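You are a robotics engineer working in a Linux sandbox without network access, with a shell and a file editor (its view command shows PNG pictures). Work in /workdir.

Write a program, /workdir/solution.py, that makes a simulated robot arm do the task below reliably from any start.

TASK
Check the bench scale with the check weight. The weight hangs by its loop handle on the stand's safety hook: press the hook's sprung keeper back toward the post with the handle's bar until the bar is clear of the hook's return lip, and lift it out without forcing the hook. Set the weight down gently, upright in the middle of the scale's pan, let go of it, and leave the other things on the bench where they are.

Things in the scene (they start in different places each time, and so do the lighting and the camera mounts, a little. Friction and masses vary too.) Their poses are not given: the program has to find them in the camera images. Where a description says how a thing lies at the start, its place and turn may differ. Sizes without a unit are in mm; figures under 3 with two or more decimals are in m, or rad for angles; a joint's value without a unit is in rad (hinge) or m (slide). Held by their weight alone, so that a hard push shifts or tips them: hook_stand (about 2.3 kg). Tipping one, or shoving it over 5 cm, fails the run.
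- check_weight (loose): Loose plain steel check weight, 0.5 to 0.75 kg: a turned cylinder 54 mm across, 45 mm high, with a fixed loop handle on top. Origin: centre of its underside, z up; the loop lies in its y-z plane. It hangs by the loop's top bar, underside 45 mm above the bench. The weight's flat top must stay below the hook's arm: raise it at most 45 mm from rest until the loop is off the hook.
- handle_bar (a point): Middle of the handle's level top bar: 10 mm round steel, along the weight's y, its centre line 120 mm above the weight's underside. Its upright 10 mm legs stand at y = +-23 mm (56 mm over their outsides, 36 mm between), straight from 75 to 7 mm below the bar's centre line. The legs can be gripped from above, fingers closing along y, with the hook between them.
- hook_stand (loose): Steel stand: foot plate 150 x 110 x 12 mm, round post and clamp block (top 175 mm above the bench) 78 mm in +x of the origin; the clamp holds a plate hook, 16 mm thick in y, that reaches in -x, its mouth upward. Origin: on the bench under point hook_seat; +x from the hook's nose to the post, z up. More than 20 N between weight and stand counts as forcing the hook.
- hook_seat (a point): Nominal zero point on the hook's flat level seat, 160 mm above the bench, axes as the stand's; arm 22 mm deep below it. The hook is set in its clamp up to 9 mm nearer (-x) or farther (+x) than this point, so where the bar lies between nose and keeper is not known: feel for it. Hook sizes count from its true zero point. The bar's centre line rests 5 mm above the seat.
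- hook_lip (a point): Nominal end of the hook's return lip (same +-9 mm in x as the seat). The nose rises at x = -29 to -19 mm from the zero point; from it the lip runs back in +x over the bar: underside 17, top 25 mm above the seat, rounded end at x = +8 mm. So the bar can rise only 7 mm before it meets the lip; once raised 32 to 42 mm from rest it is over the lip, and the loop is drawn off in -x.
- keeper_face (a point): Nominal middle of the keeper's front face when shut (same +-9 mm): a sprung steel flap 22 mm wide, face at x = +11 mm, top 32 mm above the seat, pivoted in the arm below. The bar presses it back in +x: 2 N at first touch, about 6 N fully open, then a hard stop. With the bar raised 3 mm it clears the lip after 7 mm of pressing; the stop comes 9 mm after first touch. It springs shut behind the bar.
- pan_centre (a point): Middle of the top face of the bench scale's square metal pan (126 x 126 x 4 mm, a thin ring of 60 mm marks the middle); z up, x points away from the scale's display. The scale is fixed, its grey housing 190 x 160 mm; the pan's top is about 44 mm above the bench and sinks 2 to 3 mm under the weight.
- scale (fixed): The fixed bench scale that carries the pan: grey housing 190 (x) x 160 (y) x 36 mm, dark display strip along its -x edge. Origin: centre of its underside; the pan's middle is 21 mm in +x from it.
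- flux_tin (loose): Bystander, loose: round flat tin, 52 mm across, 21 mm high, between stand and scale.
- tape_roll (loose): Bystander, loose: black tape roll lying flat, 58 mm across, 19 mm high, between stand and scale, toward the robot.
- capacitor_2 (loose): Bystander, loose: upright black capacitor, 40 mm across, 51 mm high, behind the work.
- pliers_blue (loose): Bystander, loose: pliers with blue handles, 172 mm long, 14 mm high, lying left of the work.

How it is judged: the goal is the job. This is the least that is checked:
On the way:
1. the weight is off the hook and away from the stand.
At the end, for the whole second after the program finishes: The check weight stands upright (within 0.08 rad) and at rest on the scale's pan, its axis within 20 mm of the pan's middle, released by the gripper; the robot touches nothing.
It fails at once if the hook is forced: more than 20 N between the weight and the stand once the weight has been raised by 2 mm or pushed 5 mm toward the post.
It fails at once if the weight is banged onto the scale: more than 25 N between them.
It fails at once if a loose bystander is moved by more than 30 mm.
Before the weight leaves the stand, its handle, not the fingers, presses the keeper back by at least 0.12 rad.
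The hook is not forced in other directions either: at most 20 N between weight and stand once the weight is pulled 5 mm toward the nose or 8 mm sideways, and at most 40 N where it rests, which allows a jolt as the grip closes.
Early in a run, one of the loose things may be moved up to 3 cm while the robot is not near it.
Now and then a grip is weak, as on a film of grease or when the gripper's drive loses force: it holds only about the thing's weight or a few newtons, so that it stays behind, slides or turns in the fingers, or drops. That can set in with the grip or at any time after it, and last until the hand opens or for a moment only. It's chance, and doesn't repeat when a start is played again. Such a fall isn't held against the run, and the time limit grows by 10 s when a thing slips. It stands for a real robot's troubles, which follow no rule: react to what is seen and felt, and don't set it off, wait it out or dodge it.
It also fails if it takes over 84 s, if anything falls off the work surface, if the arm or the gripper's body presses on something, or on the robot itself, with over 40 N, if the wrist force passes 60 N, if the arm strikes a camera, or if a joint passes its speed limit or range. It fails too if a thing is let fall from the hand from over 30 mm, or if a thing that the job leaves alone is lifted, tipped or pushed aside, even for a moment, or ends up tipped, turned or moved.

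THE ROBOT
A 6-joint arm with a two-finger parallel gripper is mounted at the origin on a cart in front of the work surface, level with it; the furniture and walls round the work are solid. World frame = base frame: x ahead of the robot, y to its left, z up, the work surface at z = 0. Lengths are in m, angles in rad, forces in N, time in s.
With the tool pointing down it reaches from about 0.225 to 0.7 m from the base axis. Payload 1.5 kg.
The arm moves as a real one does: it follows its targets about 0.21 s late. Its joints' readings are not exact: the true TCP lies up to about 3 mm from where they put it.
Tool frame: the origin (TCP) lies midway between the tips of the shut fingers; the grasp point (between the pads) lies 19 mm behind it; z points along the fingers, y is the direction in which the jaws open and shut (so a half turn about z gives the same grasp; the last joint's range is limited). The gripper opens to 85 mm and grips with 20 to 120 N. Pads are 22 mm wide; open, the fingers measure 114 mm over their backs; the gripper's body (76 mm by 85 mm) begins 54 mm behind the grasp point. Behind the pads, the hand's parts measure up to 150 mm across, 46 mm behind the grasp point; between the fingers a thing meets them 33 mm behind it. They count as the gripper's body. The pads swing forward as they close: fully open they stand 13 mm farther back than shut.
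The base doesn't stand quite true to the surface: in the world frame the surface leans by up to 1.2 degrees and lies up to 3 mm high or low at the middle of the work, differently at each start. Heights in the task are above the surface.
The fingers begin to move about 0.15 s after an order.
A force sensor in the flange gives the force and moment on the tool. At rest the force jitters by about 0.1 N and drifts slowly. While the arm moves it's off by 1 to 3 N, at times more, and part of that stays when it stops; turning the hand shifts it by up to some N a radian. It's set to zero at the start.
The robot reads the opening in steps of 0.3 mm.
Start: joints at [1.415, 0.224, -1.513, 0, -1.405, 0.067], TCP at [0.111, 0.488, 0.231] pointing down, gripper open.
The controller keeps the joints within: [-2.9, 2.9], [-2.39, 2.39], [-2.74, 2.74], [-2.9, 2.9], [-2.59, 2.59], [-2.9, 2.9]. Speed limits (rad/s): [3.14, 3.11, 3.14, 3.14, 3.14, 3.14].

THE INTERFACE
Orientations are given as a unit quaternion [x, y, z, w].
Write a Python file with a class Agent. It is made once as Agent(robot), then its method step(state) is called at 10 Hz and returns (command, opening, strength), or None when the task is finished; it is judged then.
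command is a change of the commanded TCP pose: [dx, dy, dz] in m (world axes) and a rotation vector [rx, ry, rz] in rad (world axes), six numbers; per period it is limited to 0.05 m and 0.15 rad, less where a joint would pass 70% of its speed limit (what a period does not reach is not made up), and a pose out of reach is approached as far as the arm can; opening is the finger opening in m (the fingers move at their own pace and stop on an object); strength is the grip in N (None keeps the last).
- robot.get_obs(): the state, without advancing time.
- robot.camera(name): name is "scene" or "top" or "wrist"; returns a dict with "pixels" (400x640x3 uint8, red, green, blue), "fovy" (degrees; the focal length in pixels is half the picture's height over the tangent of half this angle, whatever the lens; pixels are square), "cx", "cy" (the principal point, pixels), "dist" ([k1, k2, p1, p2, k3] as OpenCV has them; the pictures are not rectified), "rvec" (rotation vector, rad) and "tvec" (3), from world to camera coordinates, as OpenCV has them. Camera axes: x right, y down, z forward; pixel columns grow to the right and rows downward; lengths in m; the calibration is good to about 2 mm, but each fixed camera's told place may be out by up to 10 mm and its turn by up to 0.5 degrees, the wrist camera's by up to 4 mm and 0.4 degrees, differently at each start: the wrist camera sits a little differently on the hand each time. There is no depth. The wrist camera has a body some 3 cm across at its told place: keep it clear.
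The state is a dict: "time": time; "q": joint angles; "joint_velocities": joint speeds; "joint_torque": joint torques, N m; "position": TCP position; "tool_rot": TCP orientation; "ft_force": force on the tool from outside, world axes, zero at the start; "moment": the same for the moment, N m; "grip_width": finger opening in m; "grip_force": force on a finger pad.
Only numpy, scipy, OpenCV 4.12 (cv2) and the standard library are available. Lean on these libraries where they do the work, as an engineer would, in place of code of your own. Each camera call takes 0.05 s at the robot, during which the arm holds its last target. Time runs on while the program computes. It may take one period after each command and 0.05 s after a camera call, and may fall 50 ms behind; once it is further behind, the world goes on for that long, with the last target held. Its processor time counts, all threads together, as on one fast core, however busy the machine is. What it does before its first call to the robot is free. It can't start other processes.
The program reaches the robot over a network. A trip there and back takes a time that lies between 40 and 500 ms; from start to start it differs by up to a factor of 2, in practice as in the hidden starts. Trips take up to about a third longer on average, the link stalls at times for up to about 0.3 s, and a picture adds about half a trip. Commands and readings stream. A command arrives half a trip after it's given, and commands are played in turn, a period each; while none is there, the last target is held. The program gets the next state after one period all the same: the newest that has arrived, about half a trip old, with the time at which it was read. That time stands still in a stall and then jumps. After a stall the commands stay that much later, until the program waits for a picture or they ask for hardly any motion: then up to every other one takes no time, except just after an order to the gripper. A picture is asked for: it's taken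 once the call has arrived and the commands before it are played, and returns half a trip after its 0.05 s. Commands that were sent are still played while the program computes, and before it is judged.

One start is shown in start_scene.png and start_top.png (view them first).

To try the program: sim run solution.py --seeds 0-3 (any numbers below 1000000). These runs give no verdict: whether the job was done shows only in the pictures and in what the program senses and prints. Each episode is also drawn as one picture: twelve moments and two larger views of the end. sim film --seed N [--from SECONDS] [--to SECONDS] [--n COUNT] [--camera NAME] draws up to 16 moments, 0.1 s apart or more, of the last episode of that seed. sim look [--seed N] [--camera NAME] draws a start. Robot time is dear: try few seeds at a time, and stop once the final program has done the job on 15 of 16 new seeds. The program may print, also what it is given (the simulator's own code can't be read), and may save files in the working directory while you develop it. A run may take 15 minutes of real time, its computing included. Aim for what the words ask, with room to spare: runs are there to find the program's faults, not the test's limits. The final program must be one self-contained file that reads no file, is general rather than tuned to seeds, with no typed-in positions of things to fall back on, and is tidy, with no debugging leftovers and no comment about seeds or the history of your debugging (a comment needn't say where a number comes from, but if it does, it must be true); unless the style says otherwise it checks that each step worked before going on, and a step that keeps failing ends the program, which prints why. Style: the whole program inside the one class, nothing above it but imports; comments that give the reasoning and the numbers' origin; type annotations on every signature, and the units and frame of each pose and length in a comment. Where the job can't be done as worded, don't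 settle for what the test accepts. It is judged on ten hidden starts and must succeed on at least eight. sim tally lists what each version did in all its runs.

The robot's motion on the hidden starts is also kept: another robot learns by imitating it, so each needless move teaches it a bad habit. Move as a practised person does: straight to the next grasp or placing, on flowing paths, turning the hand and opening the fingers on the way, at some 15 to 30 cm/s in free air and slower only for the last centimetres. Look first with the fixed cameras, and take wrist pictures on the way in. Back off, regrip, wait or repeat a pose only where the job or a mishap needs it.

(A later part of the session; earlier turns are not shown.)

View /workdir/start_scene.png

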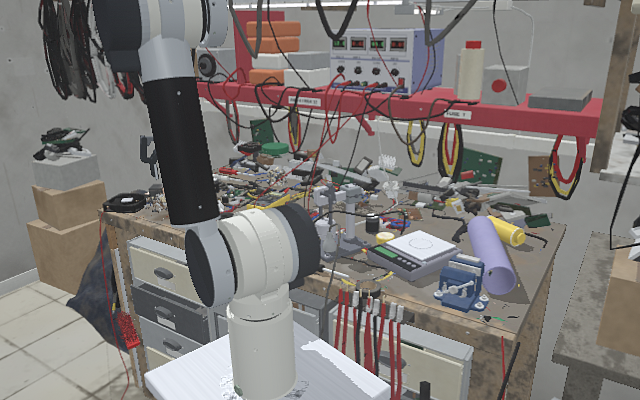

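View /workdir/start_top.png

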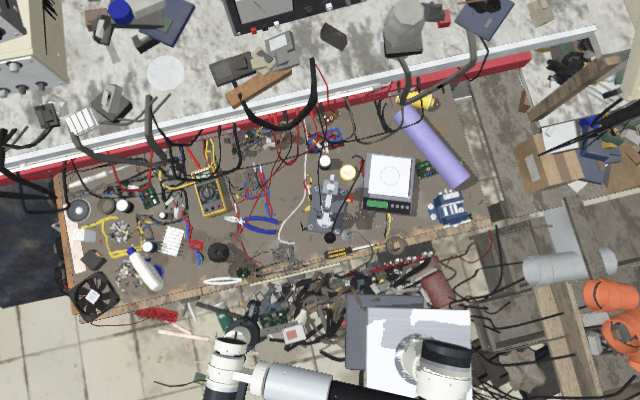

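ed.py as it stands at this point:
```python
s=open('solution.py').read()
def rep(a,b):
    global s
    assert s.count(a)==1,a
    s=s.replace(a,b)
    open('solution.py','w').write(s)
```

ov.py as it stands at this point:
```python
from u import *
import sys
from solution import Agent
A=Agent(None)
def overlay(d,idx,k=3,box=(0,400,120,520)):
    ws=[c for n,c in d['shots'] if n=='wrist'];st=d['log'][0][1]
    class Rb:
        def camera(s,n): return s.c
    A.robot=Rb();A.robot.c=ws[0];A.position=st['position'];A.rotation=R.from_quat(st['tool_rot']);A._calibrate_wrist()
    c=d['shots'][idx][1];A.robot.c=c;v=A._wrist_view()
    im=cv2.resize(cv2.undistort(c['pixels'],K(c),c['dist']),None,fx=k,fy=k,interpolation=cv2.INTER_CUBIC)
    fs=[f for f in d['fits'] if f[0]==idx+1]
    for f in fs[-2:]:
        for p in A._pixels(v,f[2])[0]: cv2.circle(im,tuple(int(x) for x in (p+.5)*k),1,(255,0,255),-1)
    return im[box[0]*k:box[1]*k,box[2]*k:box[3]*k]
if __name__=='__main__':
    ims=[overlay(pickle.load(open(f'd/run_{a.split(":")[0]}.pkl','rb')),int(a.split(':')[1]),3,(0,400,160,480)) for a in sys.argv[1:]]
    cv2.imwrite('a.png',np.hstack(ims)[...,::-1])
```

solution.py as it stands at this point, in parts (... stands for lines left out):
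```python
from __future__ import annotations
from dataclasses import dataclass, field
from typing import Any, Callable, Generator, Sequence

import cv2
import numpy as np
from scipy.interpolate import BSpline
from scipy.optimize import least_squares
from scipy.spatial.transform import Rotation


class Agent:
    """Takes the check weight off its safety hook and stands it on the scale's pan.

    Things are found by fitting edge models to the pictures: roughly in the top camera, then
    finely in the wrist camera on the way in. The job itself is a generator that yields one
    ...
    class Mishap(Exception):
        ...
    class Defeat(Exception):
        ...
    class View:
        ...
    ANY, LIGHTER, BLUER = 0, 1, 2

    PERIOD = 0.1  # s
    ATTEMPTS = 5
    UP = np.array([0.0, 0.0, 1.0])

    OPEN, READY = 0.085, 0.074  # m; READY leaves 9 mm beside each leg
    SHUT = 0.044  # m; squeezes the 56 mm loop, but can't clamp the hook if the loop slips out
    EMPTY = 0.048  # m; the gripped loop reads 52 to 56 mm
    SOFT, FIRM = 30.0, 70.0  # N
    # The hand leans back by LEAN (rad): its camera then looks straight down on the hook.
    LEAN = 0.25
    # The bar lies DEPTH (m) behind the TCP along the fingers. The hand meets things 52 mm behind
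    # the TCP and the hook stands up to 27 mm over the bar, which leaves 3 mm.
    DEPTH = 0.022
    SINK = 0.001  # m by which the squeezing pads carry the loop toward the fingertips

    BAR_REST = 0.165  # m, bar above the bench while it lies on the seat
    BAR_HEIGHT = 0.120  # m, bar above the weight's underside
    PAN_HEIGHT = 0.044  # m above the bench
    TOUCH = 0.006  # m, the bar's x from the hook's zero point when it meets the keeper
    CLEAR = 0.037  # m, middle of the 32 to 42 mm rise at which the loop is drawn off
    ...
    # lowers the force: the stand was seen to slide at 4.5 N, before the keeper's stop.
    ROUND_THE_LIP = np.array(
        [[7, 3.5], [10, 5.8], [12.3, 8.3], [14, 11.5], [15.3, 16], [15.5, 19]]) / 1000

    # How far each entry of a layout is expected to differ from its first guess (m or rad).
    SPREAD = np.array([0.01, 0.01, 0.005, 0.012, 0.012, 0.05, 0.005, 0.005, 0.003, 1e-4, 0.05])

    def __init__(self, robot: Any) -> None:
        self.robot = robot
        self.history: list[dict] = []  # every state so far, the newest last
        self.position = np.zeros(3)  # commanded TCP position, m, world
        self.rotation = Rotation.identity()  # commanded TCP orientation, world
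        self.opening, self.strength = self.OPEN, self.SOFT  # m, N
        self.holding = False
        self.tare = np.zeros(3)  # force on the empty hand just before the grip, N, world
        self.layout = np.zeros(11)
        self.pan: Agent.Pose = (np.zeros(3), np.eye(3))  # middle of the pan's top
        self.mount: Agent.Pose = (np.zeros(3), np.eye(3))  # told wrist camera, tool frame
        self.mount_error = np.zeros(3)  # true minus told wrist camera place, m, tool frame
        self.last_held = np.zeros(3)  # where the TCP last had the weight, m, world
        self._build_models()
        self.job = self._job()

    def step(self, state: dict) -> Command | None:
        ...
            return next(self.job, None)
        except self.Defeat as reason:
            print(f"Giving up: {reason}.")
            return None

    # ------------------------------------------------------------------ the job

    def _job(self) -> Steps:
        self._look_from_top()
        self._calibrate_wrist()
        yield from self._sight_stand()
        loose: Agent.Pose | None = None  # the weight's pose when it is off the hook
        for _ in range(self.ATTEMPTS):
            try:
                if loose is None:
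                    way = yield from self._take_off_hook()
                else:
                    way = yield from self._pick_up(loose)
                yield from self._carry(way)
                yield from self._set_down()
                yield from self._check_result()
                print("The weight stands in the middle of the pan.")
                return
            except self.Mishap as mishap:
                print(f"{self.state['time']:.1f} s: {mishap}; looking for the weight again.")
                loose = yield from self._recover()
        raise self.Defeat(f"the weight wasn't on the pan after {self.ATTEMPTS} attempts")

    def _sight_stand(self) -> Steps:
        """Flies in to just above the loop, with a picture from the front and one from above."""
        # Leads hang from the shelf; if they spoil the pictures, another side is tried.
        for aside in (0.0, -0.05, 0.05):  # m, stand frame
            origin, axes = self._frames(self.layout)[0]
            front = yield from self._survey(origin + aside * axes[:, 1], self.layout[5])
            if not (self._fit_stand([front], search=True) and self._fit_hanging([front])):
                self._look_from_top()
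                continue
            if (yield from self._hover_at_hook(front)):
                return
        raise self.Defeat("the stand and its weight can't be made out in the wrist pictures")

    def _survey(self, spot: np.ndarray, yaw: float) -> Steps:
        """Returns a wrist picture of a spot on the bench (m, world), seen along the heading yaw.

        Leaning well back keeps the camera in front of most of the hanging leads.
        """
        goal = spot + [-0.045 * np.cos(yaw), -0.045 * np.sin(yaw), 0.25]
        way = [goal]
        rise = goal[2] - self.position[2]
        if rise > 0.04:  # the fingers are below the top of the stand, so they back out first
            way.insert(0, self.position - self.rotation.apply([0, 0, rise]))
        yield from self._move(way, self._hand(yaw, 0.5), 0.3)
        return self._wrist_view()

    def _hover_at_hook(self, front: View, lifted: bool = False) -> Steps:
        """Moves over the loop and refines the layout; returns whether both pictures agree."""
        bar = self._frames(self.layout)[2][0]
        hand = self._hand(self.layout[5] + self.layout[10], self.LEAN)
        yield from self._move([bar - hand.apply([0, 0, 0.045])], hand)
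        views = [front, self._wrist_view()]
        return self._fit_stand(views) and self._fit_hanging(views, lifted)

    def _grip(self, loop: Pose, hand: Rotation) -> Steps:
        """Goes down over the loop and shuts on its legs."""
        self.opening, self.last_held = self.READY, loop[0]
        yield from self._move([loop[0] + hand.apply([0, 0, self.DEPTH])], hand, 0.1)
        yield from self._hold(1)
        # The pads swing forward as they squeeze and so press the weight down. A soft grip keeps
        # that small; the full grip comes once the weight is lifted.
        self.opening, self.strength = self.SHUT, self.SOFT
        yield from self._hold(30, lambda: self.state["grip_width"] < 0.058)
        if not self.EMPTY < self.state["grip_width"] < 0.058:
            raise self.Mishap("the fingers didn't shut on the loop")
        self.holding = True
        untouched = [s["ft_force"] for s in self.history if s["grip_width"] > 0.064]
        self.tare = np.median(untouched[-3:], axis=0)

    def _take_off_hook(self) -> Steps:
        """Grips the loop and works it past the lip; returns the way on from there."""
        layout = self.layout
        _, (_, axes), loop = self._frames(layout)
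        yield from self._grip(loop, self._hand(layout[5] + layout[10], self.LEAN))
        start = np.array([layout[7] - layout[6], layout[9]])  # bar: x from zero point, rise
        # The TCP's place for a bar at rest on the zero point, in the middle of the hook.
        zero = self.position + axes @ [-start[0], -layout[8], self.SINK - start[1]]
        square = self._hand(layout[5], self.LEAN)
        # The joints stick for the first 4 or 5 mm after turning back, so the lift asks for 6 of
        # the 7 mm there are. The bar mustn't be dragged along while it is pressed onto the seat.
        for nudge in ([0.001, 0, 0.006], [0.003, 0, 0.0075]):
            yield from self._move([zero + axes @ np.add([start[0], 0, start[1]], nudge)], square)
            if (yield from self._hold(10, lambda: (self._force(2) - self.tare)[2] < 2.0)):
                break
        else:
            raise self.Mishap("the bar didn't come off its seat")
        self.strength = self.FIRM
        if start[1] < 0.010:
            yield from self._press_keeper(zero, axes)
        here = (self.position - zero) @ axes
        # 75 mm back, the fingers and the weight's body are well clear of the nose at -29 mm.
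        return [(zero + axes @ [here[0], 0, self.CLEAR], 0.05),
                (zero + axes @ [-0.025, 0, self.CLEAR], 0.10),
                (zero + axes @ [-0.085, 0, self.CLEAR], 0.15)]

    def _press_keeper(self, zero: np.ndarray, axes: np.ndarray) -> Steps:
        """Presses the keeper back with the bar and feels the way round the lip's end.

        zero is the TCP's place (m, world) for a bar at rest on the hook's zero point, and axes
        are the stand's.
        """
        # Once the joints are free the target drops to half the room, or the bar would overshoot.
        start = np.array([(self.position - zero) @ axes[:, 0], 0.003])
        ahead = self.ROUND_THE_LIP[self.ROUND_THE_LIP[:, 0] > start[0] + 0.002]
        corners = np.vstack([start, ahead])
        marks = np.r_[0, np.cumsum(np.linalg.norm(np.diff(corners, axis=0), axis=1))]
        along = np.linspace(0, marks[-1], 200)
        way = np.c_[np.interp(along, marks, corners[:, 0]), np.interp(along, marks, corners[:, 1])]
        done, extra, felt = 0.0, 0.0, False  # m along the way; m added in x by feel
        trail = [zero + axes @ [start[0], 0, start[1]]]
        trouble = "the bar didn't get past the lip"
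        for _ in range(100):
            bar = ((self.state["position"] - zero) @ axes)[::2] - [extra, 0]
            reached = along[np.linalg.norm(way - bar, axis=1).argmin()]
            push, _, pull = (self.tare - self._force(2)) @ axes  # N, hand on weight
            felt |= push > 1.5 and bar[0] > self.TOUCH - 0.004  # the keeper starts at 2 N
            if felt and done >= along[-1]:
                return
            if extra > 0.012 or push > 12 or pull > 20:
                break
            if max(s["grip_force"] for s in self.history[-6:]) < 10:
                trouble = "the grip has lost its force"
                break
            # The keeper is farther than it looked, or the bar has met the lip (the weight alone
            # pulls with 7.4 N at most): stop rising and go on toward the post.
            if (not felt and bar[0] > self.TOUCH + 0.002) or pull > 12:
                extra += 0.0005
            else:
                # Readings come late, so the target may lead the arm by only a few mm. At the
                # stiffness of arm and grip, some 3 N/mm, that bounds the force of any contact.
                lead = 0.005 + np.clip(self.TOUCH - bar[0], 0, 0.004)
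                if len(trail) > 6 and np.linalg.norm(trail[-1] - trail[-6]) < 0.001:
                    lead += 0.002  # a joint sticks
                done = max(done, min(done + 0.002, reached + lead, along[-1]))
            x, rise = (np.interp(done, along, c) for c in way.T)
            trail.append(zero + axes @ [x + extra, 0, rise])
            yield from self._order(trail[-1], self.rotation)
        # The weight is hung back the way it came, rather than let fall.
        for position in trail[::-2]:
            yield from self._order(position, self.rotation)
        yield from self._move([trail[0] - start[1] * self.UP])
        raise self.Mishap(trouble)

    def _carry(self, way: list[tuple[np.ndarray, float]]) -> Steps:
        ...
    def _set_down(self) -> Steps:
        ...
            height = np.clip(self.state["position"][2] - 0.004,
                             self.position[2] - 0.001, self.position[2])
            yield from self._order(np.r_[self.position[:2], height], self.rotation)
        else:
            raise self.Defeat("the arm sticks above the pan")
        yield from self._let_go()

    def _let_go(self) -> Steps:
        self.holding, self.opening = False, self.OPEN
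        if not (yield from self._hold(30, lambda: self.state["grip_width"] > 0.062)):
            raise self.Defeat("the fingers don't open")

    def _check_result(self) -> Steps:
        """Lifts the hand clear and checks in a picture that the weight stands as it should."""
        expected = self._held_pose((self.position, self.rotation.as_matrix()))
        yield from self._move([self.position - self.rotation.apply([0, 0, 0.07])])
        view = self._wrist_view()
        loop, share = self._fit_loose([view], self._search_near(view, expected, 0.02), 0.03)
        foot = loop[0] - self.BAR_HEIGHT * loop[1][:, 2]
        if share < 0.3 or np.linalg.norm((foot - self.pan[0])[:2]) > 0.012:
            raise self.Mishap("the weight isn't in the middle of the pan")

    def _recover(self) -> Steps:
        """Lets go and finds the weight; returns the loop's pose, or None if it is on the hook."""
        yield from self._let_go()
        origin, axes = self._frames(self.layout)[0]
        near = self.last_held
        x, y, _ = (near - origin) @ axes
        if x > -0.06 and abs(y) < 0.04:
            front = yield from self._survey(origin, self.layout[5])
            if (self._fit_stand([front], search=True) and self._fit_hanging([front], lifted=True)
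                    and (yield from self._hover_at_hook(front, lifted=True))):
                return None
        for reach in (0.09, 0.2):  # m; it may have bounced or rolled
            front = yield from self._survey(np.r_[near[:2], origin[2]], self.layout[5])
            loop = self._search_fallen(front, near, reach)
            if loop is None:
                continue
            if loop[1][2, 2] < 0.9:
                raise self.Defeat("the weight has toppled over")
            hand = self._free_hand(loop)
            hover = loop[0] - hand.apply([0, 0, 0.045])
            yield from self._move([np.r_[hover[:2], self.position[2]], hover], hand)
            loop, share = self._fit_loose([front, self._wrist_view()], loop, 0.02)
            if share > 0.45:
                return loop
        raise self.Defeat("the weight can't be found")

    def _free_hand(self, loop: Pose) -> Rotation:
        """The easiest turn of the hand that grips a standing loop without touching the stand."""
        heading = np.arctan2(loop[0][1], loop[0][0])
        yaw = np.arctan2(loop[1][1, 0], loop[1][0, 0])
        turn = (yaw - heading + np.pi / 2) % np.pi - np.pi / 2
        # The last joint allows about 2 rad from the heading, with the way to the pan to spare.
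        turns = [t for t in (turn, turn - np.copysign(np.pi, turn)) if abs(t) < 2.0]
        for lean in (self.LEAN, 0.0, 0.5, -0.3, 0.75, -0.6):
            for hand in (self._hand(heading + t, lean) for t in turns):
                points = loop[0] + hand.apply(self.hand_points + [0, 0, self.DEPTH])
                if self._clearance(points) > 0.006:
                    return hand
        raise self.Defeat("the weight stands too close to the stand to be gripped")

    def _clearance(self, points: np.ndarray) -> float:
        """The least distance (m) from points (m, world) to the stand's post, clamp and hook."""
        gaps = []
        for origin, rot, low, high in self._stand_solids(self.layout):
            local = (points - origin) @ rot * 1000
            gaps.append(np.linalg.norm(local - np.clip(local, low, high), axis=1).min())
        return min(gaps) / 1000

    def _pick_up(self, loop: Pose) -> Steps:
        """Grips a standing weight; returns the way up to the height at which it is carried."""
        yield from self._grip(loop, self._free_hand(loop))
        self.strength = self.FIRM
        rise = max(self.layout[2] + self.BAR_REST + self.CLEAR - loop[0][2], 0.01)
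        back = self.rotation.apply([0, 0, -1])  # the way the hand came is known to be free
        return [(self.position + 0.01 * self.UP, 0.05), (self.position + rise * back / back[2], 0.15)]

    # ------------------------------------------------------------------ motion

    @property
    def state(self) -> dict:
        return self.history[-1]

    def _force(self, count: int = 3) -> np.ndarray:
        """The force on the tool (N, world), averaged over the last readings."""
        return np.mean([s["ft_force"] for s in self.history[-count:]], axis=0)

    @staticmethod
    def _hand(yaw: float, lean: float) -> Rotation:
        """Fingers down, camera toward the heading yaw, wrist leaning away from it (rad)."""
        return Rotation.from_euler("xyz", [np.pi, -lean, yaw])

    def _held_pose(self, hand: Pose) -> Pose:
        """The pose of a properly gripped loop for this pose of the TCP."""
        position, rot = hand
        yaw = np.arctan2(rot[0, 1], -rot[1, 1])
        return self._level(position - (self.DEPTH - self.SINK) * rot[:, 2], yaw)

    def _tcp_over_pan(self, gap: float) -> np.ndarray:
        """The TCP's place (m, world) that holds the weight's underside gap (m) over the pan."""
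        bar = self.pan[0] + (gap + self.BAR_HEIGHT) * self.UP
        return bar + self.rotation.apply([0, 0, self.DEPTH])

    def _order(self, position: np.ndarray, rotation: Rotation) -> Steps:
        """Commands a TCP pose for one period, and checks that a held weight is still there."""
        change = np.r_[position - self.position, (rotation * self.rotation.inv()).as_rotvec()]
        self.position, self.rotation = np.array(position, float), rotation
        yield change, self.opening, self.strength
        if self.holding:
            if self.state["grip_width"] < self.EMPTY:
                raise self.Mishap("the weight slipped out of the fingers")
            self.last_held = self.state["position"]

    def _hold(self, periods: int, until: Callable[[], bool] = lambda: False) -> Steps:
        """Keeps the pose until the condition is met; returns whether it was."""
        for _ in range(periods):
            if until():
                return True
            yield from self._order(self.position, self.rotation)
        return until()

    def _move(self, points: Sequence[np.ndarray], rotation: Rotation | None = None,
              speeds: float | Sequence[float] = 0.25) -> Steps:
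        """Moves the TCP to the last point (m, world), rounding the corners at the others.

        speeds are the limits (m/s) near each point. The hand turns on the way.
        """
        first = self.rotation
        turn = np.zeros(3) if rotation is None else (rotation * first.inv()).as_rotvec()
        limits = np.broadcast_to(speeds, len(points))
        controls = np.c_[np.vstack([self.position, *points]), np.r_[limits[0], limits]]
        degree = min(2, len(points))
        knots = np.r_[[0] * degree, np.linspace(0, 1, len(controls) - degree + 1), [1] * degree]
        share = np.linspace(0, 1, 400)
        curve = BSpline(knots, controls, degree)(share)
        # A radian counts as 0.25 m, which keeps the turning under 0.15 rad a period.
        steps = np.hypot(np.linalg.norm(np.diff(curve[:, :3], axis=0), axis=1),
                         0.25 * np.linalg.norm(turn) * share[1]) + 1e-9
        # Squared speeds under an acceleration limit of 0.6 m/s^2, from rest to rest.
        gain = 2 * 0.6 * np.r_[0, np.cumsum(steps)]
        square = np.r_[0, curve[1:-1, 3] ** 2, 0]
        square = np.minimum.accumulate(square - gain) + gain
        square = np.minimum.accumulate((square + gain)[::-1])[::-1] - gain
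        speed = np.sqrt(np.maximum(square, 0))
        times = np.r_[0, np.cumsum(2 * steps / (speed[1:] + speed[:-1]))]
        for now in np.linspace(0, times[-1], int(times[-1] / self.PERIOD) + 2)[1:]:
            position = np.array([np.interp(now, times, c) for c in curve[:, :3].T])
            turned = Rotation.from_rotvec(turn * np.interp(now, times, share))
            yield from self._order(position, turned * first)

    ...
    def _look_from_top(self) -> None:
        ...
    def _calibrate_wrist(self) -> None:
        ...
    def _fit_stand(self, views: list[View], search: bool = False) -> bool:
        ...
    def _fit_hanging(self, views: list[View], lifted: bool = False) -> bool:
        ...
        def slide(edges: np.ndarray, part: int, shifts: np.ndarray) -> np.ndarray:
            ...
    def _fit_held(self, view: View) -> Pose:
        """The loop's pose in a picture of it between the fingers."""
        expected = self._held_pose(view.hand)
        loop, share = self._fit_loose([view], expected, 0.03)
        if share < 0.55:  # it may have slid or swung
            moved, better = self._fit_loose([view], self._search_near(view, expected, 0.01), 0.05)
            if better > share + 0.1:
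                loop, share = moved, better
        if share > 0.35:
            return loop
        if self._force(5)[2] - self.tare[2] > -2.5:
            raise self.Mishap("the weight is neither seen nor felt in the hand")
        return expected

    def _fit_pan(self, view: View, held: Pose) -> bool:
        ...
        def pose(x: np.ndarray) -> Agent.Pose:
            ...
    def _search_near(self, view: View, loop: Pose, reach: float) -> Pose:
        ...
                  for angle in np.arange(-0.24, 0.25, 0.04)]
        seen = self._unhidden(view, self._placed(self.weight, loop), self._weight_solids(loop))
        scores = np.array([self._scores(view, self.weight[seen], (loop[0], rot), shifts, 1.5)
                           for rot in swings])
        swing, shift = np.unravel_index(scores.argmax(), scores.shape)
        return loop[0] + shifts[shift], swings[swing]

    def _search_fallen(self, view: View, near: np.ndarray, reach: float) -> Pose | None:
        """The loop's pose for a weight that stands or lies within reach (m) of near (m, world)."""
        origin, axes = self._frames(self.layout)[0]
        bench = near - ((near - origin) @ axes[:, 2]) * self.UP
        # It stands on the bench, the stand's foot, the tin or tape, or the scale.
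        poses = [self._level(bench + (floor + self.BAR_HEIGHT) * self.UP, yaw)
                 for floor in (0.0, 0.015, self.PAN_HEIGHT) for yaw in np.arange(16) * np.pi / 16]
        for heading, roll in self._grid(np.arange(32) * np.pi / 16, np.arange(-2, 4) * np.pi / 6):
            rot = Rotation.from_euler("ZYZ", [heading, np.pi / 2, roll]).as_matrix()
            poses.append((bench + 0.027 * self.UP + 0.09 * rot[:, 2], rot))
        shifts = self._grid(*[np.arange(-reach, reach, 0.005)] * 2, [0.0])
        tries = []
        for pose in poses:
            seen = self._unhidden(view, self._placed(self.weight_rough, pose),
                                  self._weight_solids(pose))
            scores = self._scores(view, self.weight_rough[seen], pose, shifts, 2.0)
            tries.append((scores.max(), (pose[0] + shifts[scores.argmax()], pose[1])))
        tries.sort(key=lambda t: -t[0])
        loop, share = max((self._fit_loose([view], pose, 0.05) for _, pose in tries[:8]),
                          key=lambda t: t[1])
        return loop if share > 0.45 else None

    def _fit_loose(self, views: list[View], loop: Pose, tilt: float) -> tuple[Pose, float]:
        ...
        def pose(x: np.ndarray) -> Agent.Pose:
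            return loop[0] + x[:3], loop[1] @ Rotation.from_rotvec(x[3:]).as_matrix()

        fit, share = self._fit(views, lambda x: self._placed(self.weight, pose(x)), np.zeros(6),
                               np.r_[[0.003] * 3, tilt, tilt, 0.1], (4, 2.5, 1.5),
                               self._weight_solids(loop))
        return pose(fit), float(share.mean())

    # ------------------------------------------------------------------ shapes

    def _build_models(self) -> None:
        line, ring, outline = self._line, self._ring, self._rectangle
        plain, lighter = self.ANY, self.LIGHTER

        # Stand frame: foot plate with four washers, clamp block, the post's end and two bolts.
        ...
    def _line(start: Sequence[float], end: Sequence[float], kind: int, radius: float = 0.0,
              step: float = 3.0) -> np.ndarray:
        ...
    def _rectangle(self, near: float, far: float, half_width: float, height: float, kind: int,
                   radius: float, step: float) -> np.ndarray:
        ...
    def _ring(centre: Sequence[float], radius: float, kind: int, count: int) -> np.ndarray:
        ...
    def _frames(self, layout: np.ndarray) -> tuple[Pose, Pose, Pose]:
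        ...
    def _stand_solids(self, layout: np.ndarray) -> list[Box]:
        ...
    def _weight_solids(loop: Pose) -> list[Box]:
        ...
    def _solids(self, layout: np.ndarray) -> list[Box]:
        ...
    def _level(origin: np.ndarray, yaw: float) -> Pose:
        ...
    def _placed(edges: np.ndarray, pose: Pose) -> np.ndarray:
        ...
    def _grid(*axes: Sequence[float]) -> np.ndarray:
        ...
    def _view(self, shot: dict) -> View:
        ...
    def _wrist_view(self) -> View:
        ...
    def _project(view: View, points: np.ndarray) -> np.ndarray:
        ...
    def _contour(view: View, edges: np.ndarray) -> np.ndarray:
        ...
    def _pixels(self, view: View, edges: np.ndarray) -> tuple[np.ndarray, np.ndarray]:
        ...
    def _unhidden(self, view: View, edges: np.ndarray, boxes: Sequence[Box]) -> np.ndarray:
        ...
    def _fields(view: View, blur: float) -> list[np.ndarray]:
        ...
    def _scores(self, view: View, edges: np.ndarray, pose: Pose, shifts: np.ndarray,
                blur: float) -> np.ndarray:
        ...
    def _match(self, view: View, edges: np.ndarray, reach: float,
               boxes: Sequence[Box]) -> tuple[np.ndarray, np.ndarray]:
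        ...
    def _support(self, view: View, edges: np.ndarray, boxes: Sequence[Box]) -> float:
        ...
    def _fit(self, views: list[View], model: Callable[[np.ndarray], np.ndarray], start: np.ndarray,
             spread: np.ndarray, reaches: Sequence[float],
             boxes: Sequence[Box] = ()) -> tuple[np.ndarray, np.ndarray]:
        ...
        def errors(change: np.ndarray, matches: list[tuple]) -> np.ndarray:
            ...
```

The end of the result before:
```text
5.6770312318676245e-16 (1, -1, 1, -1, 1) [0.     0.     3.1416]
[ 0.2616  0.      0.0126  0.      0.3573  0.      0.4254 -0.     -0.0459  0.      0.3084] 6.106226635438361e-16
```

```bash
cd /workdir; python3 - <<'E'
import ed
from ed import rep
def between(a,b,new):
    s=ed.s;i=s.index(a);j=s.index(b,i);rep(s[i:j],new)
between("    def _job(self)","    def _sight_stand",'''    def _job(self) -> Steps:
        self._look_from_top()
        self._calibrate_wrist()
        yield from self._sight_stand()
        fallen: Agent.Pose | None = None  # the loop's pose after a fall off the hook
        for _ in range(self.ATTEMPTS):
            try:
                yield from (self._take_off_hook() if fallen is None else self._pick_up(fallen))
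                yield from self._set_down()
                yield from self._check_result()
                break
            except self.Mishap as mishap:
                print(f"{self.state['time']:.1f} s: {mishap}; looking for the weight again.")
                fallen = yield from self._recover()
                if fallen is not None and self._is_placed(fallen):
                    break
        else:
            raise self.Defeat(f"the weight wasn't on the pan after {self.ATTEMPTS} attempts")
        print("The weight stands in the middle of the pan.")

''')
rep("front = yield from self._survey(origin + aside * axes[:, 1], self.layout[5])","front = yield from self._survey(origin + aside * axes[:, 1], self.FRONT_LEAN)")
between("    def _survey(self","    def _hover_at_hook",'''    def _survey(self, spot: np.ndarray, lean: float) -> Steps:
        """Returns a wrist picture of a spot on the bench (m, world), the hand at lean (rad)."""
        yaw = self.layout[5]
        way = [spot + [-0.045 * np.cos(yaw), -0.045 * np.sin(yaw), 0.25]]
        rise = way[0][2] - self.position[2]
        if rise > 0.04:  # the fingers are below the top of the stand, so they back out first
            way.insert(0, self.position - self.rotation.apply([0, 0, rise]))
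        yield from self._move(way, self._hand(yaw, lean), 0.3)
        return self._wrist_view()

''')
rep('''    LEAN = 0.25
''','''    LEAN = 0.25
    FRONT_LEAN = 0.5  # rad; shows the hook from the front, ahead of most of the hanging leads
''')
between("    def _grip(self","    def _take_off_hook",'''    def _grip(self, loop: Pose) -> Steps:
        """Shuts the fingers, which stand beside its legs, on the loop at this pose."""
        tool = self.rotation.as_matrix()
        self.grasp = ((loop[0] - self.position) @ tool + [0, 0, self.SINK], tool.T @ loop[1])
        self.last_held = loop[0]
        # The pads swing forward as they squeeze and so press the weight down. A soft grip keeps
        # that small; the full grip comes once the weight is lifted.
        self.opening, self.strength = self.SHUT, self.SOFT
        yield from self._hold(30, lambda: self.state["grip_width"] < self.FULL)
        if not self.EMPTY < self.state["grip_width"] < self.FULL:
            raise self.Mishap("the fingers didn't shut on the loop")
        self.holding = True
        untouched = [s["ft_force"] for s in self.history if s["grip_width"] > 0.064]
        self.tare = np.median(untouched[-3:], axis=0)

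''')
rep('''    EMPTY = 0.048  # m; the gripped loop reads 52 to 56 mm
''','''    # Gripped by its legs, the loop reads 52.4 to 56 mm. Less than SLID means that the fingertips
    # have slid up onto its bends, and less than EMPTY that it is gone.
    FULL, SLID, EMPTY = 0.058, 0.0515, 0.048  # m
''')
rep('''past the lip; returns the way on from there."""''','''past the lip, off the hook and over to the pan."""''')
rep('''        _, (_, axes), loop = self._frames(layout)
        yield from self._grip(loop, self._hand(layout[5] + layout[10], self.LEAN))
''','''        (_, axes), _, loop = self._frames(layout)
        hand = self._hand(layout[5] + layout[10], self.LEAN)
        self.opening = self.READY
        yield from self._move([loop[0] + hand.apply([0, 0, self.DEPTH])], hand, 0.1)
        yield from self._hold(1)  # the fingers would otherwise be there before the arm
        yield from self._grip(loop)
''')
between("        here = (self.position - zero) @ axes\n","    def _press_keeper",'''        yield from self._draw_off(zero, axes)

''')
between("            if felt and done >= along[-1]:","            # The keeper is farther",'''            if (self.state["grip_width"] < self.SLID
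                    or max(s["grip_force"] for s in self.history[-6:]) < 10):
                trouble = "the grip is slipping"
                break
            if extra > 0.012 or push > 12 or pull > 20:
                break
            if felt and done >= along[-1]:
                return
''')
between("        # The weight is hung back the way","    def _let_go",'''        # The weight is lowered the way it came, short of the seat in case it hangs lower now.
        for position in trail[::-2]:
            if (position - zero) @ axes[:, 2] > 0.006:
                yield from self._order(position, self.rotation)
        raise self.Mishap(trouble)

    def _draw_off(self, zero: np.ndarray, axes: np.ndarray) -> Steps:
        """One sweep: up out of the hook's mouth, back over the nose and round to the pan."""
        x, _, rise = (self.position - zero) @ axes  # the bar, in m from its rest on the zero point
        goal = self._tcp_over_pan(self.rotation, self.grasp)
        end = (goal - zero) @ axes
        # The fingers are level with the hook, so they pass 85 mm behind its zero point and
        # 110 mm to its side.
        corner = np.array([-0.085, np.sign(end[1]) * 0.11, self.CLEAR])
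        way = [([x + 0.001, 0, (rise + self.CLEAR) / 2], 0.05), ([x, 0, self.CLEAR], 0.05),
               ([-0.025, 0, self.CLEAR], 0.10), ([-0.085, 0, self.CLEAR], 0.15), (corner, 0.25),
               ([*(corner + 3 * end)[:2] / 4, self.CLEAR], 0.25), (end, 0.2)]
        yield from self._move([zero + axes @ point for point, _ in way], None,
                              [speed for _, speed in way])

    def _set_down(self) -> Steps:
        """Looks at the pan and the held weight, lowers until the pan takes the load, lets go."""
        for aside in ([-0.04, 0, 0.02], [0, 0.04, 0], None):  # m, world; if a lead is in the way
            view = self._wrist_view()
            held = self._fit_held(view)
            if self._fit_pan(view, held):
                break
            if aside is None:
                raise self.Defeat("the pan can't be made out under the weight")
            yield from self._move([self.position + aside])
        tcp, tool = view.hand
        self.grasp = ((held[0] - tcp) @ tool, tool.T @ held[1])
        # Should the weight have turned in the fingers, the hand turns to bring it upright.
        right = Rotation.align_vectors([self.UP], [self.rotation.apply(self.grasp[1][:, 2])])[0]
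        hand = right * self.rotation if right.magnitude() > 0.05 else self.rotation
        touch = self._tcp_over_pan(hand, self.grasp, 0.0)
        yield from self._move([touch + 0.012 * self.UP, touch + 0.004 * self.UP], hand, [0.1, 0.05])
        hanging = np.median([s["ft_force"][2] for s in self.history[-8:]])

        def borne() -> bool:
            # The lightest weight is 4.9 N. Above the pan, less than 7 N may be the sensor's error.
            there = self.state["position"][2] < touch[2] + 0.004
            return self._force(2)[2] - hanging > (3.0 if there else 7.0)

        if not (yield from self._creep(touch - 0.018 * self.UP, borne)):
            raise self.Mishap("the pan didn't take the weight")
        yield from self._let_go()

''')
between("        expected = self._held_pose((self.position","    def _recover",'''        expected = self._held_pose((self.position, self.rotation.as_matrix()))
        yield from self._move([self.position - self.rotation.apply([0, 0, 0.07])])
        view = self._wrist_view()
        loop, share = self._fit_loose([view], self._search_near(view, expected, 0.02), self.weight)
        if share < 0.45 or not self._is_placed(loop):
            raise self.Mishap("the weight isn't seen in the middle of the pan")

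    def _is_placed(self, loop: Pose) -> bool:
        """Whether the weight stands on the pan within 12 mm of its middle (20 are allowed)."""
        off = loop[0] - self.BAR_HEIGHT * loop[1][:, 2] - self.pan[0]
        return bool(loop[1][2, 2] > 0.98 and np.hypot(*off[:2]) < 0.012 and abs(off[2]) < 0.02)

    # ------------------------------------------------------------------ after a slip

''')
between("        if x > -0.06 and abs(y)","    # ------------------------------------------------------------------ motion",'''        if x > -0.06 and abs(y) < 0.04:
            front = yield from self._survey(origin, self.FRONT_LEAN)
            if (self._fit_stand([front], search=True) and self._fit_hanging([front], lifted=True)
                    and (yield from self._hover_at_hook(front, lifted=True))):
                return None
        below = near - ((near - origin) @ axes[:, 2]) * self.UP  # on the bench
        # It may have bounced or rolled, or a finger may hide it: a second look goes wider.
        for spot, reach in ((below, 0.12), (below - 0.05 * axes[:, 0], 0.2)):
            above = yield from self._survey(spot, self.LEAN)
            self._fit_stand([above], search=True)  # the fall may have nudged it
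            loop = self._search_fallen(above, below, reach)
            if loop is None:
                continue
            tcp, hand, _, _ = self._plan_pick_up(loop)
            yield from self._move(self._way_down(tcp, hand), hand, 0.2)
            loop, share = self._fit_loose([above, self._wrist_view()], loop, self.weight_rough)
            if share > 0.45:
                return loop
        raise self.Defeat("the weight can't be found")

    def _way_down(self, tcp: np.ndarray, hand: Rotation) -> list[np.ndarray]:
        """Points (m, world) from the present height to 65 mm short of a grip along the fingers."""
        hover = tcp - hand.apply([0, 0, 0.065])
        return [np.r_[hover[:2], max(self.position[2], hover[2])], hover]

    def _pick_up(self, loop: Pose) -> Steps:
        """Grips a fallen weight and carries it over the pan, turning it upright on the way."""
        tcp, hand, lift, upright = self._plan_pick_up(loop)
        if (hand * self.rotation.inv()).magnitude() > 0.25:  # the closer look changed the plan
            yield from self._move([self.position + 0.1 * self.UP, *self._way_down(tcp, hand)], hand)
        self.opening = self.READY
        yield from self._move([tcp - hand.apply([0, 0, 0.02])], hand, 0.1)
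        # Something unseen may lie under a finger, so the rest of the way is felt.
        free = self._force(5)
        yield from self._creep(tcp, lambda: np.linalg.norm(self._force(2) - free) > 8)
        yield from self._grip(loop)
        self.strength = self.FIRM
        yield from self._move([self.position + lift * self.UP], None, 0.12)
        goal = self._tcp_over_pan(upright, self.grasp, 0.04)
        yield from self._move([np.r_[goal[:2], max(goal[2], self.position[2])], goal], upright, 0.2)

    def _plan_pick_up(self, loop: Pose) -> tuple[np.ndarray, Rotation, float, Rotation]:
        """Chooses a grip on a fallen weight that the arm can take and bring to the pan.

        Returns the TCP's place (m, world) and turn for the grip, the lift after it (m), and the
        turn that holds the weight upright over the pan.
        """
        # A grip is the fingers' angle to the weight's axis (rad), the place on the legs below the
        # bar (m) and the fingertips' reach past it (m). A lying weight is taken near its body and
        # aslant, so that the hand shares the quarter turn between picking up and setting down.
        if loop[1][2, 2] > 0.8:
            grips = [(angle, 0.0, self.DEPTH) for angle in (self.LEAN, 0.5, -0.2, 0.75, -0.6)]
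        else:
            grips = [(angle, 0.048, past) for angle in (0.9, 1.15, -0.9, -1.15, 1.35, -1.35)
                     for past in (0.016, 0.010)]
        for angle, down, past in grips:
            hands = [Rotation.from_matrix(loop[1]) * self._hand(yaw, angle) for yaw in (0, np.pi)]
            for hand in sorted(hands, key=lambda h: (h * self.rotation.inv()).magnitude()):
                tcp = loop[0] - down * loop[1][:, 2] + hand.apply([0, 0, past])
                joints = self._trace([self.position, *self._way_down(tcp, hand), tcp],
                                     [self.rotation, hand, hand, hand], self.state["q"],
                                     self.hand_points)
                if joints is None:
                    continue
                tool = hand.as_matrix()
                grasp = ((loop[0] - tcp) @ tool, tool.T @ loop[1])
                load = np.vstack([self.hand_points, self.weight_rough[:, :3] @ grasp[1].T + grasp[0]])
                turns = sorted((self._hand(yaw, angle) for yaw in np.arange(16) * np.pi / 8),
                               key=lambda h: (h * hand.inv()).magnitude())
                for lift in (0.1, 0.24):  # over the things on the bench; over the stand
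                    for upright in turns[:9]:
                        goal = self._tcp_over_pan(upright, grasp, 0.04)
                        high = tcp + lift * self.UP
                        over = np.r_[goal[:2], max(goal[2], high[2])]
                        way = [tcp + 0.02 * self.UP, high, over, goal - 0.03 * self.UP]
                        if self._trace(way, [hand, hand, upright, upright], joints, load) is not None:
                            return tcp, hand, lift, upright
        raise self.Defeat("the fallen weight lies where the hand can't grip it")

    def _trace(self, way: list[np.ndarray], hands: list[Rotation], joints: np.ndarray,
               points: np.ndarray) -> np.ndarray | None:
        """The joints (rad) at the end of a way of TCP poses (world), or None if it isn't free.

        points (m, tool frame) must stay off the bench, the stand and the scale.
        """
        count = np.arange(len(way))
        steps = np.linspace(0, count[-1], 5 * count[-1] + 1)
        places = np.c_[tuple(np.interp(steps, count, c) for c in np.transpose(way))]
        turns = Slerp(count, Rotation.concatenate(hands))(steps).as_matrix()
        swept = (points @ turns.transpose(0, 2, 1) + places[:, None]).reshape(-1, 3)
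        stand = self._frames(self.layout)[0]
        blocks = [(box, 6) for box in self._stand_solids(self.layout)]  # with margins in mm
        blocks += [((*stand, (-40, -55, 0), (110, 55, 12)), 1),
                   ((*stand, (-900, -900, -900), (900, 900, 0)), 2),
                   ((*self.pan, (-116, -80, -44), (74, 80, -8)), 1),
                   ((*self.pan, (-63, -63, -8), (63, 63, 0)), 1)]
        for (origin, rot, low, high), margin in blocks:
            local = (swept - origin) @ rot * 1000
            if np.linalg.norm(local - np.clip(local, low, high), axis=1).min() < margin:
                return None
        for place, turn in zip(places, turns):
            fit = least_squares(self._arm_error, joints, args=(place, turn), method="lm", xtol=1e-3)
            joints = fit.x
            wrist = np.hypot(*(place - self.LINKS[-1][2] * turn[:, 2])[:2])
            # Joints 3 and 5 keep clear of their straight, singular angle, and the wrist keeps
            # away from the robot's own column and from the shelf behind the work.
            if (fit.cost > 1e-6 or np.any(np.abs(joints) > self.RANGES - 0.15)
                    or max(joints[2], joints[4]) > -0.35 or not 0.17 < wrist < 0.7):
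                return None
        return joints

    def _arm_error(self, joints: np.ndarray, place: np.ndarray, turn: np.ndarray) -> np.ndarray:
        """How far the joints (rad) put the TCP from a pose (m and rotation matrix, world)."""
        position, rot = np.zeros(3), np.eye(3)
        for angle, axis, link in zip(joints, self.AXES, self.LINKS):
            rot = rot @ cv2.Rodrigues(angle * axis)[0]
            position = position + rot @ link
        return np.r_[position - place, 0.2 * (rot * [-1, -1, 1] - turn).ravel()]

''')
rep("import Rotation\n","import Rotation, Slerp\n")
rep('''    def __init__(self, robot''','''    # The arm: each joint's axis and the link after it (m), fitted to the robot's own joint and
    # TCP readings. The tool frame is the last link's, half turned about z.
    AXES = np.array([[0, 0, 1], [0, 1, 0], [0, -1, 0], [0, 0, 1], [0, -1, 0], [0, 0, 1]], float)
    LINKS = np.array([[0, 0.0126, 0.2616], [0, 0, 0.3573], [0, 0, 0.4254], [0, -0.0459, 0],
                      [0, 0, 0], [0, 0, 0.3084]])
    RANGES = np.array([2.9, 2.39, 2.74, 2.9, 2.59, 2.9])  # rad

    def __init__(self, robot''')
rep('''        self.tare = np.zeros(3)  #''','''        self.grasp: Agent.Pose = (np.zeros(3), np.eye(3))  # the held loop, tool frame
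        self.tare = np.zeros(3)  #''')
between("    def _held_pose","    def _order",'''    def _held_pose(self, hand: Pose) -> Pose:
        """The held loop's pose for this pose of the TCP."""
        return hand[0] + hand[1] @ self.grasp[0], hand[1] @ self.grasp[1]

    def _tcp_over_pan(self, hand: Rotation, grasp: Pose, gap: float = 0.025) -> np.ndarray:
        """The TCP's place (m, world) that holds the weight's underside gap (m) over the pan."""
        foot = grasp[0] - self.BAR_HEIGHT * grasp[1][:, 2]  # tool frame
        return self.pan[0] + gap * self.UP - hand.apply(foot)

''')
rep('''    def _move(self''','''    def _creep(self, goal: np.ndarray, felt: Callable[[], bool]) -> Steps:
        """Feels its way straight toward goal (m, world); returns whether it met something.

        Readings come late, so the target leads the arm by 4 mm only. The pan gives about
        2.5 N/mm, so that is some 10 N on top of the force that is felt for.
        """
        along = (goal - self.position) / np.linalg.norm(goal - self.position)
        waited = 0
        while not felt():
            left = (goal - self.position) @ along
            if left < 1e-5:
                return False
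            lead = 0.004 if waited < 10 else 0.007  # more if a joint sticks
            step = np.clip(lead - (self.position - self.state["position"]) @ along, 0, 0.0012)
            waited = waited + 1 if step < 0.0002 else 0
            if waited > 40:
                raise self.Defeat("the arm doesn't follow")
            yield from self._order(self.position + min(step, left) * along, self.rotation)
        return True

    def _move(self''')
rep("self._fit_loose([view], expected, 0.03)","self._fit_loose([view], expected, self.weight)")
rep('''            moved, better = self._fit_loose([view], self._search_near(view, expected, 0.01), 0.05)
''','''            guess = self._search_near(view, expected, 0.01)
            moved, better = self._fit_loose([view], guess, self.weight)
''')
between("    def _search_fallen","    # ------------------------------------------------------------------ shapes",'''    def _search_fallen(self, view: View, spot: np.ndarray, reach: float) -> Pose | None:
        """The loop's pose for a weight within reach (m) of a spot on the bench (m, world)."""
        # It stands on the bench, on the stand's foot or the like, or on the pan ...
        poses = [self._level(spot + (floor + self.BAR_HEIGHT) * self.UP, yaw)
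                 for floor in (0.0, 0.015, self.PAN_HEIGHT) for yaw in np.arange(16) * np.pi / 16]
        # ... or it lies: floor (m), tilt from upright and roll about its axis (rad). It is level,
        # or propped on the scale's edge by its loop or by its body.
        lying = [(0.0, np.pi / 2, roll) for roll in np.arange(-2, 4) * np.pi / 6]
        lying += [(0.0, 1.25, 0.0), (self.PAN_HEIGHT, np.pi / 2, 0.0), (0.035, 2.1, 0.0)]
        for floor, tilt, roll in lying:
            for heading in np.arange(40) * np.pi / 20:
                rot = Rotation.from_euler("ZYZ", [heading, tilt, roll]).as_matrix()
                # The body's axis is 27 mm up; the search turns it about the foot of the loop.
                poses.append((spot + (floor + 0.027) * self.UP + 0.075 * rot[:, 2], rot))
        shifts = self._grid(*[np.arange(-reach, reach, 0.005)] * 2, [0.0])
        tries = []
        for pose in poses:
            seen = self._unhidden(view, self._placed(self.weight_rough, pose),
                                  self._weight_solids(pose))
            scores = self._scores(view, self.weight_rough[seen], pose, shifts, 2.5)
            tries.append((scores.max(), (pose[0] + shifts[scores.argmax()], pose[1])))
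        tries.sort(key=lambda t: -t[0])
        fits = [self._fit_loose([view], pose, self.weight_rough, 0.15) for _, pose in tries[:16]]
        # Leads and tins have such outlines too, but not the colour of steel.
        loop, merit = max(((loop, share * self._steel_share(view, loop)) for loop, share in fits),
                          key=lambda t: t[1])
        return loop if merit > 0.35 else None

    def _steel_share(self, view: View, loop: Pose) -> float:
        """The share of points along the weight's legs, bar and axis that look colourless."""
        core = self._placed(self.weight_rough[self.weight_rough[:, 6] > 0], loop)[:, :3]
        pixels = self._project(view, core).astype(np.float32)[None]
        blue = cv2.remap(view.tone, pixels, None, cv2.INTER_NEAREST, borderValue=(0, 1))[..., 1]
        return float(np.mean(np.abs(blue - 0.04) < 0.14))

    def _fit_loose(self, views: list[View], loop: Pose, edges: np.ndarray,
                   tilt: float = 0.04) -> tuple[Pose, float]:
        """Refines the loop's pose, whose turn is good to tilt (rad); also gives the support."""

        def pose(x: np.ndarray) -> Agent.Pose:
            return loop[0] + x[:3], loop[1] @ Rotation.from_rotvec(x[3:]).as_matrix()

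        spread = np.r_[[0.003 + 0.03 * tilt] * 3, tilt, tilt, 0.06 + tilt]
        fit, share = self._fit(views, lambda x: self._placed(edges, pose(x)), np.zeros(6), spread,
                               (4, 2.5, 1.5) if tilt < 0.1 else (7, 4, 2), self._weight_solids(loop))
        # A fit that runs far from its start has caught on something else.
        return pose(fit), float(share.mean()) if np.abs(fit / spread).max() < 4 else 0.0

''')
E
cat > t7.py <<'E'
from ov import *
import time
ims=[]
for f in sys.argv[1:]:
    f,idx=f.split(':');idx=int(idx)
    d=pickle.load(open(f,'rb'));d['fits']=[];im=overlay(d,idx,1,(0,400,0,640)).copy()
    A.layout=d['layout'];A.pan=d['pan'];v=A._wrist_view();A.history=[d['log'][-1][1]];A.position=v.hand[0];A.rotation=R.from_matrix(v.hand[1])
    near=[l[1]['position'] for l in d['log'] if .048<l[1]['grip_width']<.057][-1];spot=np.r_[near[:2],A.layout[2]]
    o=A._fit_loose;res=[]
    def fl(*a):
        p,s=o(*a);res.append((round(s,2),round(A._steel_share(v,p),2)));return p,s
    A._fit_loose=fl
    t=time.time();p=A._search_fallen(v,spot,.12);del A._fit_loose;print(f,round(time.time()-t,2),res)
    if p is not None:
        print(p[0],R.from_matrix(p[1]).as_euler('ZYZ'))
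        for q in A._pixels(v,A._placed(A.weight_rough,p))[0]: cv2.circle(im,tuple(int(x+.5) for x in q),1,(255,0,255),-1)
        t=time.time()
        try: pl=A._plan_pick_up(p);print('  plan',pl[0],pl[1].as_euler('xyz'),pl[2],pl[3].as_euler('xyz'),time.time()-t)
        except A.Defeat as e: print(e,time.time()-t)
    ims.append(im)
ims+=[im*0]*6
cv2.imwrite('a.png',np.vstack([np.hstack(ims[:3]),np.hstack(ims[3:6])])[...,::-1])
E
OMP_NUM_THREADS=1 python3 t7.py $(for a in 66172 32618 73084 77839 13304; do echo d/f1/run_$a.pkl:4; done)
```

View /workdir/a.png

```text
d/f1/run_66172.pkl 0.74 [(0.67, 0.73), (0.63, 0.76), (0.44, 0.7), (0.35, 0.58), (0.43, 0.48), (0.56, 0.45), (0.31, 0.45), (0.38, 0.36), (0.32, 0.09), (0.38, 0.64), (0.51, 0.64), (0.45, 0.33), (0.39, 1.0), (0.45, 0.61), (0.31, 0.36), (0.46, 0.7)]
[0.3516 0.1582 0.0273] [3.0963 1.5754 0.6103]
the fallen weight lies where the hand can't grip it 0.14278030395507812
d/f1/run_32618.pkl 0.73 [(0.59, 1.0), (0.73, 1.0), (0.66, 1.0), (0.52, 0.85), (0.43, 0.82), (0.66, 1.0), (0.69, 1.0), (0.46, 0.76), (0.48, 0.61), (0.52, 0.76), (0.35, 0.67), (0.26, 0.24), (0.29, 0.58), (0.27, 0.73), (0.47, 0.48), (0.52, 0.48)]
[0.6086 0.1747 0.0258] [-0.7227  1.5307  0.3814]
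the fallen weight lies where the hand can't grip it 0.13950204849243164
d/f1/run_73084.pkl 0.67 [(0.48, 0.91), (0.62, 1.0), (0.57, 0.79), (0.0, 0.73), (0.43, 0.0), (0.31, 0.55), (0.39, 0.61), (0.0, 0.0), (0.36, 0.0), (0.29, 0.06), (0.23, 0.3), (0.26, 0.21), (0.43, 0.0), (0.25, 0.76), (0.26, 0.24), (0.38, 0.0)]
[0.4258 0.1201 0.0234] [-1.5763  1.5483 -0.9799]
the fallen weight lies where the hand can't grip it 0.08784174919128418
d/f1/run_77839.pkl 0.7 [(0.23, 0.12), (0.3, 0.09), (0.2, 0.09), (0.45, 0.45), (0.44, 0.45), (0.26, 1.0), (0.53, 0.85), (0.24, 0.09), (0.21, 0.12), (0.12, 0.12), (0.26, 0.06), (0.43, 0.42), (0.24, 0.42), (0.54, 0.85), (0.52, 1.0), (0.53, 0.85)]
[0.4552 0.0441 0.0513] [-1.5308  1.5716  1.4714]
the fallen weight lies where the hand can't grip it 0.1394665241241455
d/f1/run_13304.pkl 0.74 [(0.69, 1.0), (0.68, 0.97), (0.29, 0.73), (0.49, 0.7), (0.69, 1.0), (0.34, 0.73), (0.36, 0.64), (0.3, 1.0), (0.29, 0.82), (0.5, 1.0), (0.64, 1.0), (0.41, 0.61), (0.36, 0.82), (0.41, 0.97), (0.24, 0.45), (0.33, 0.42)]
[0.5451 0.1456 0.0417] [-0.8839  1.4198  0.0118]
the fallen weight lies where the hand can't grip it 0.15079283714294434
```

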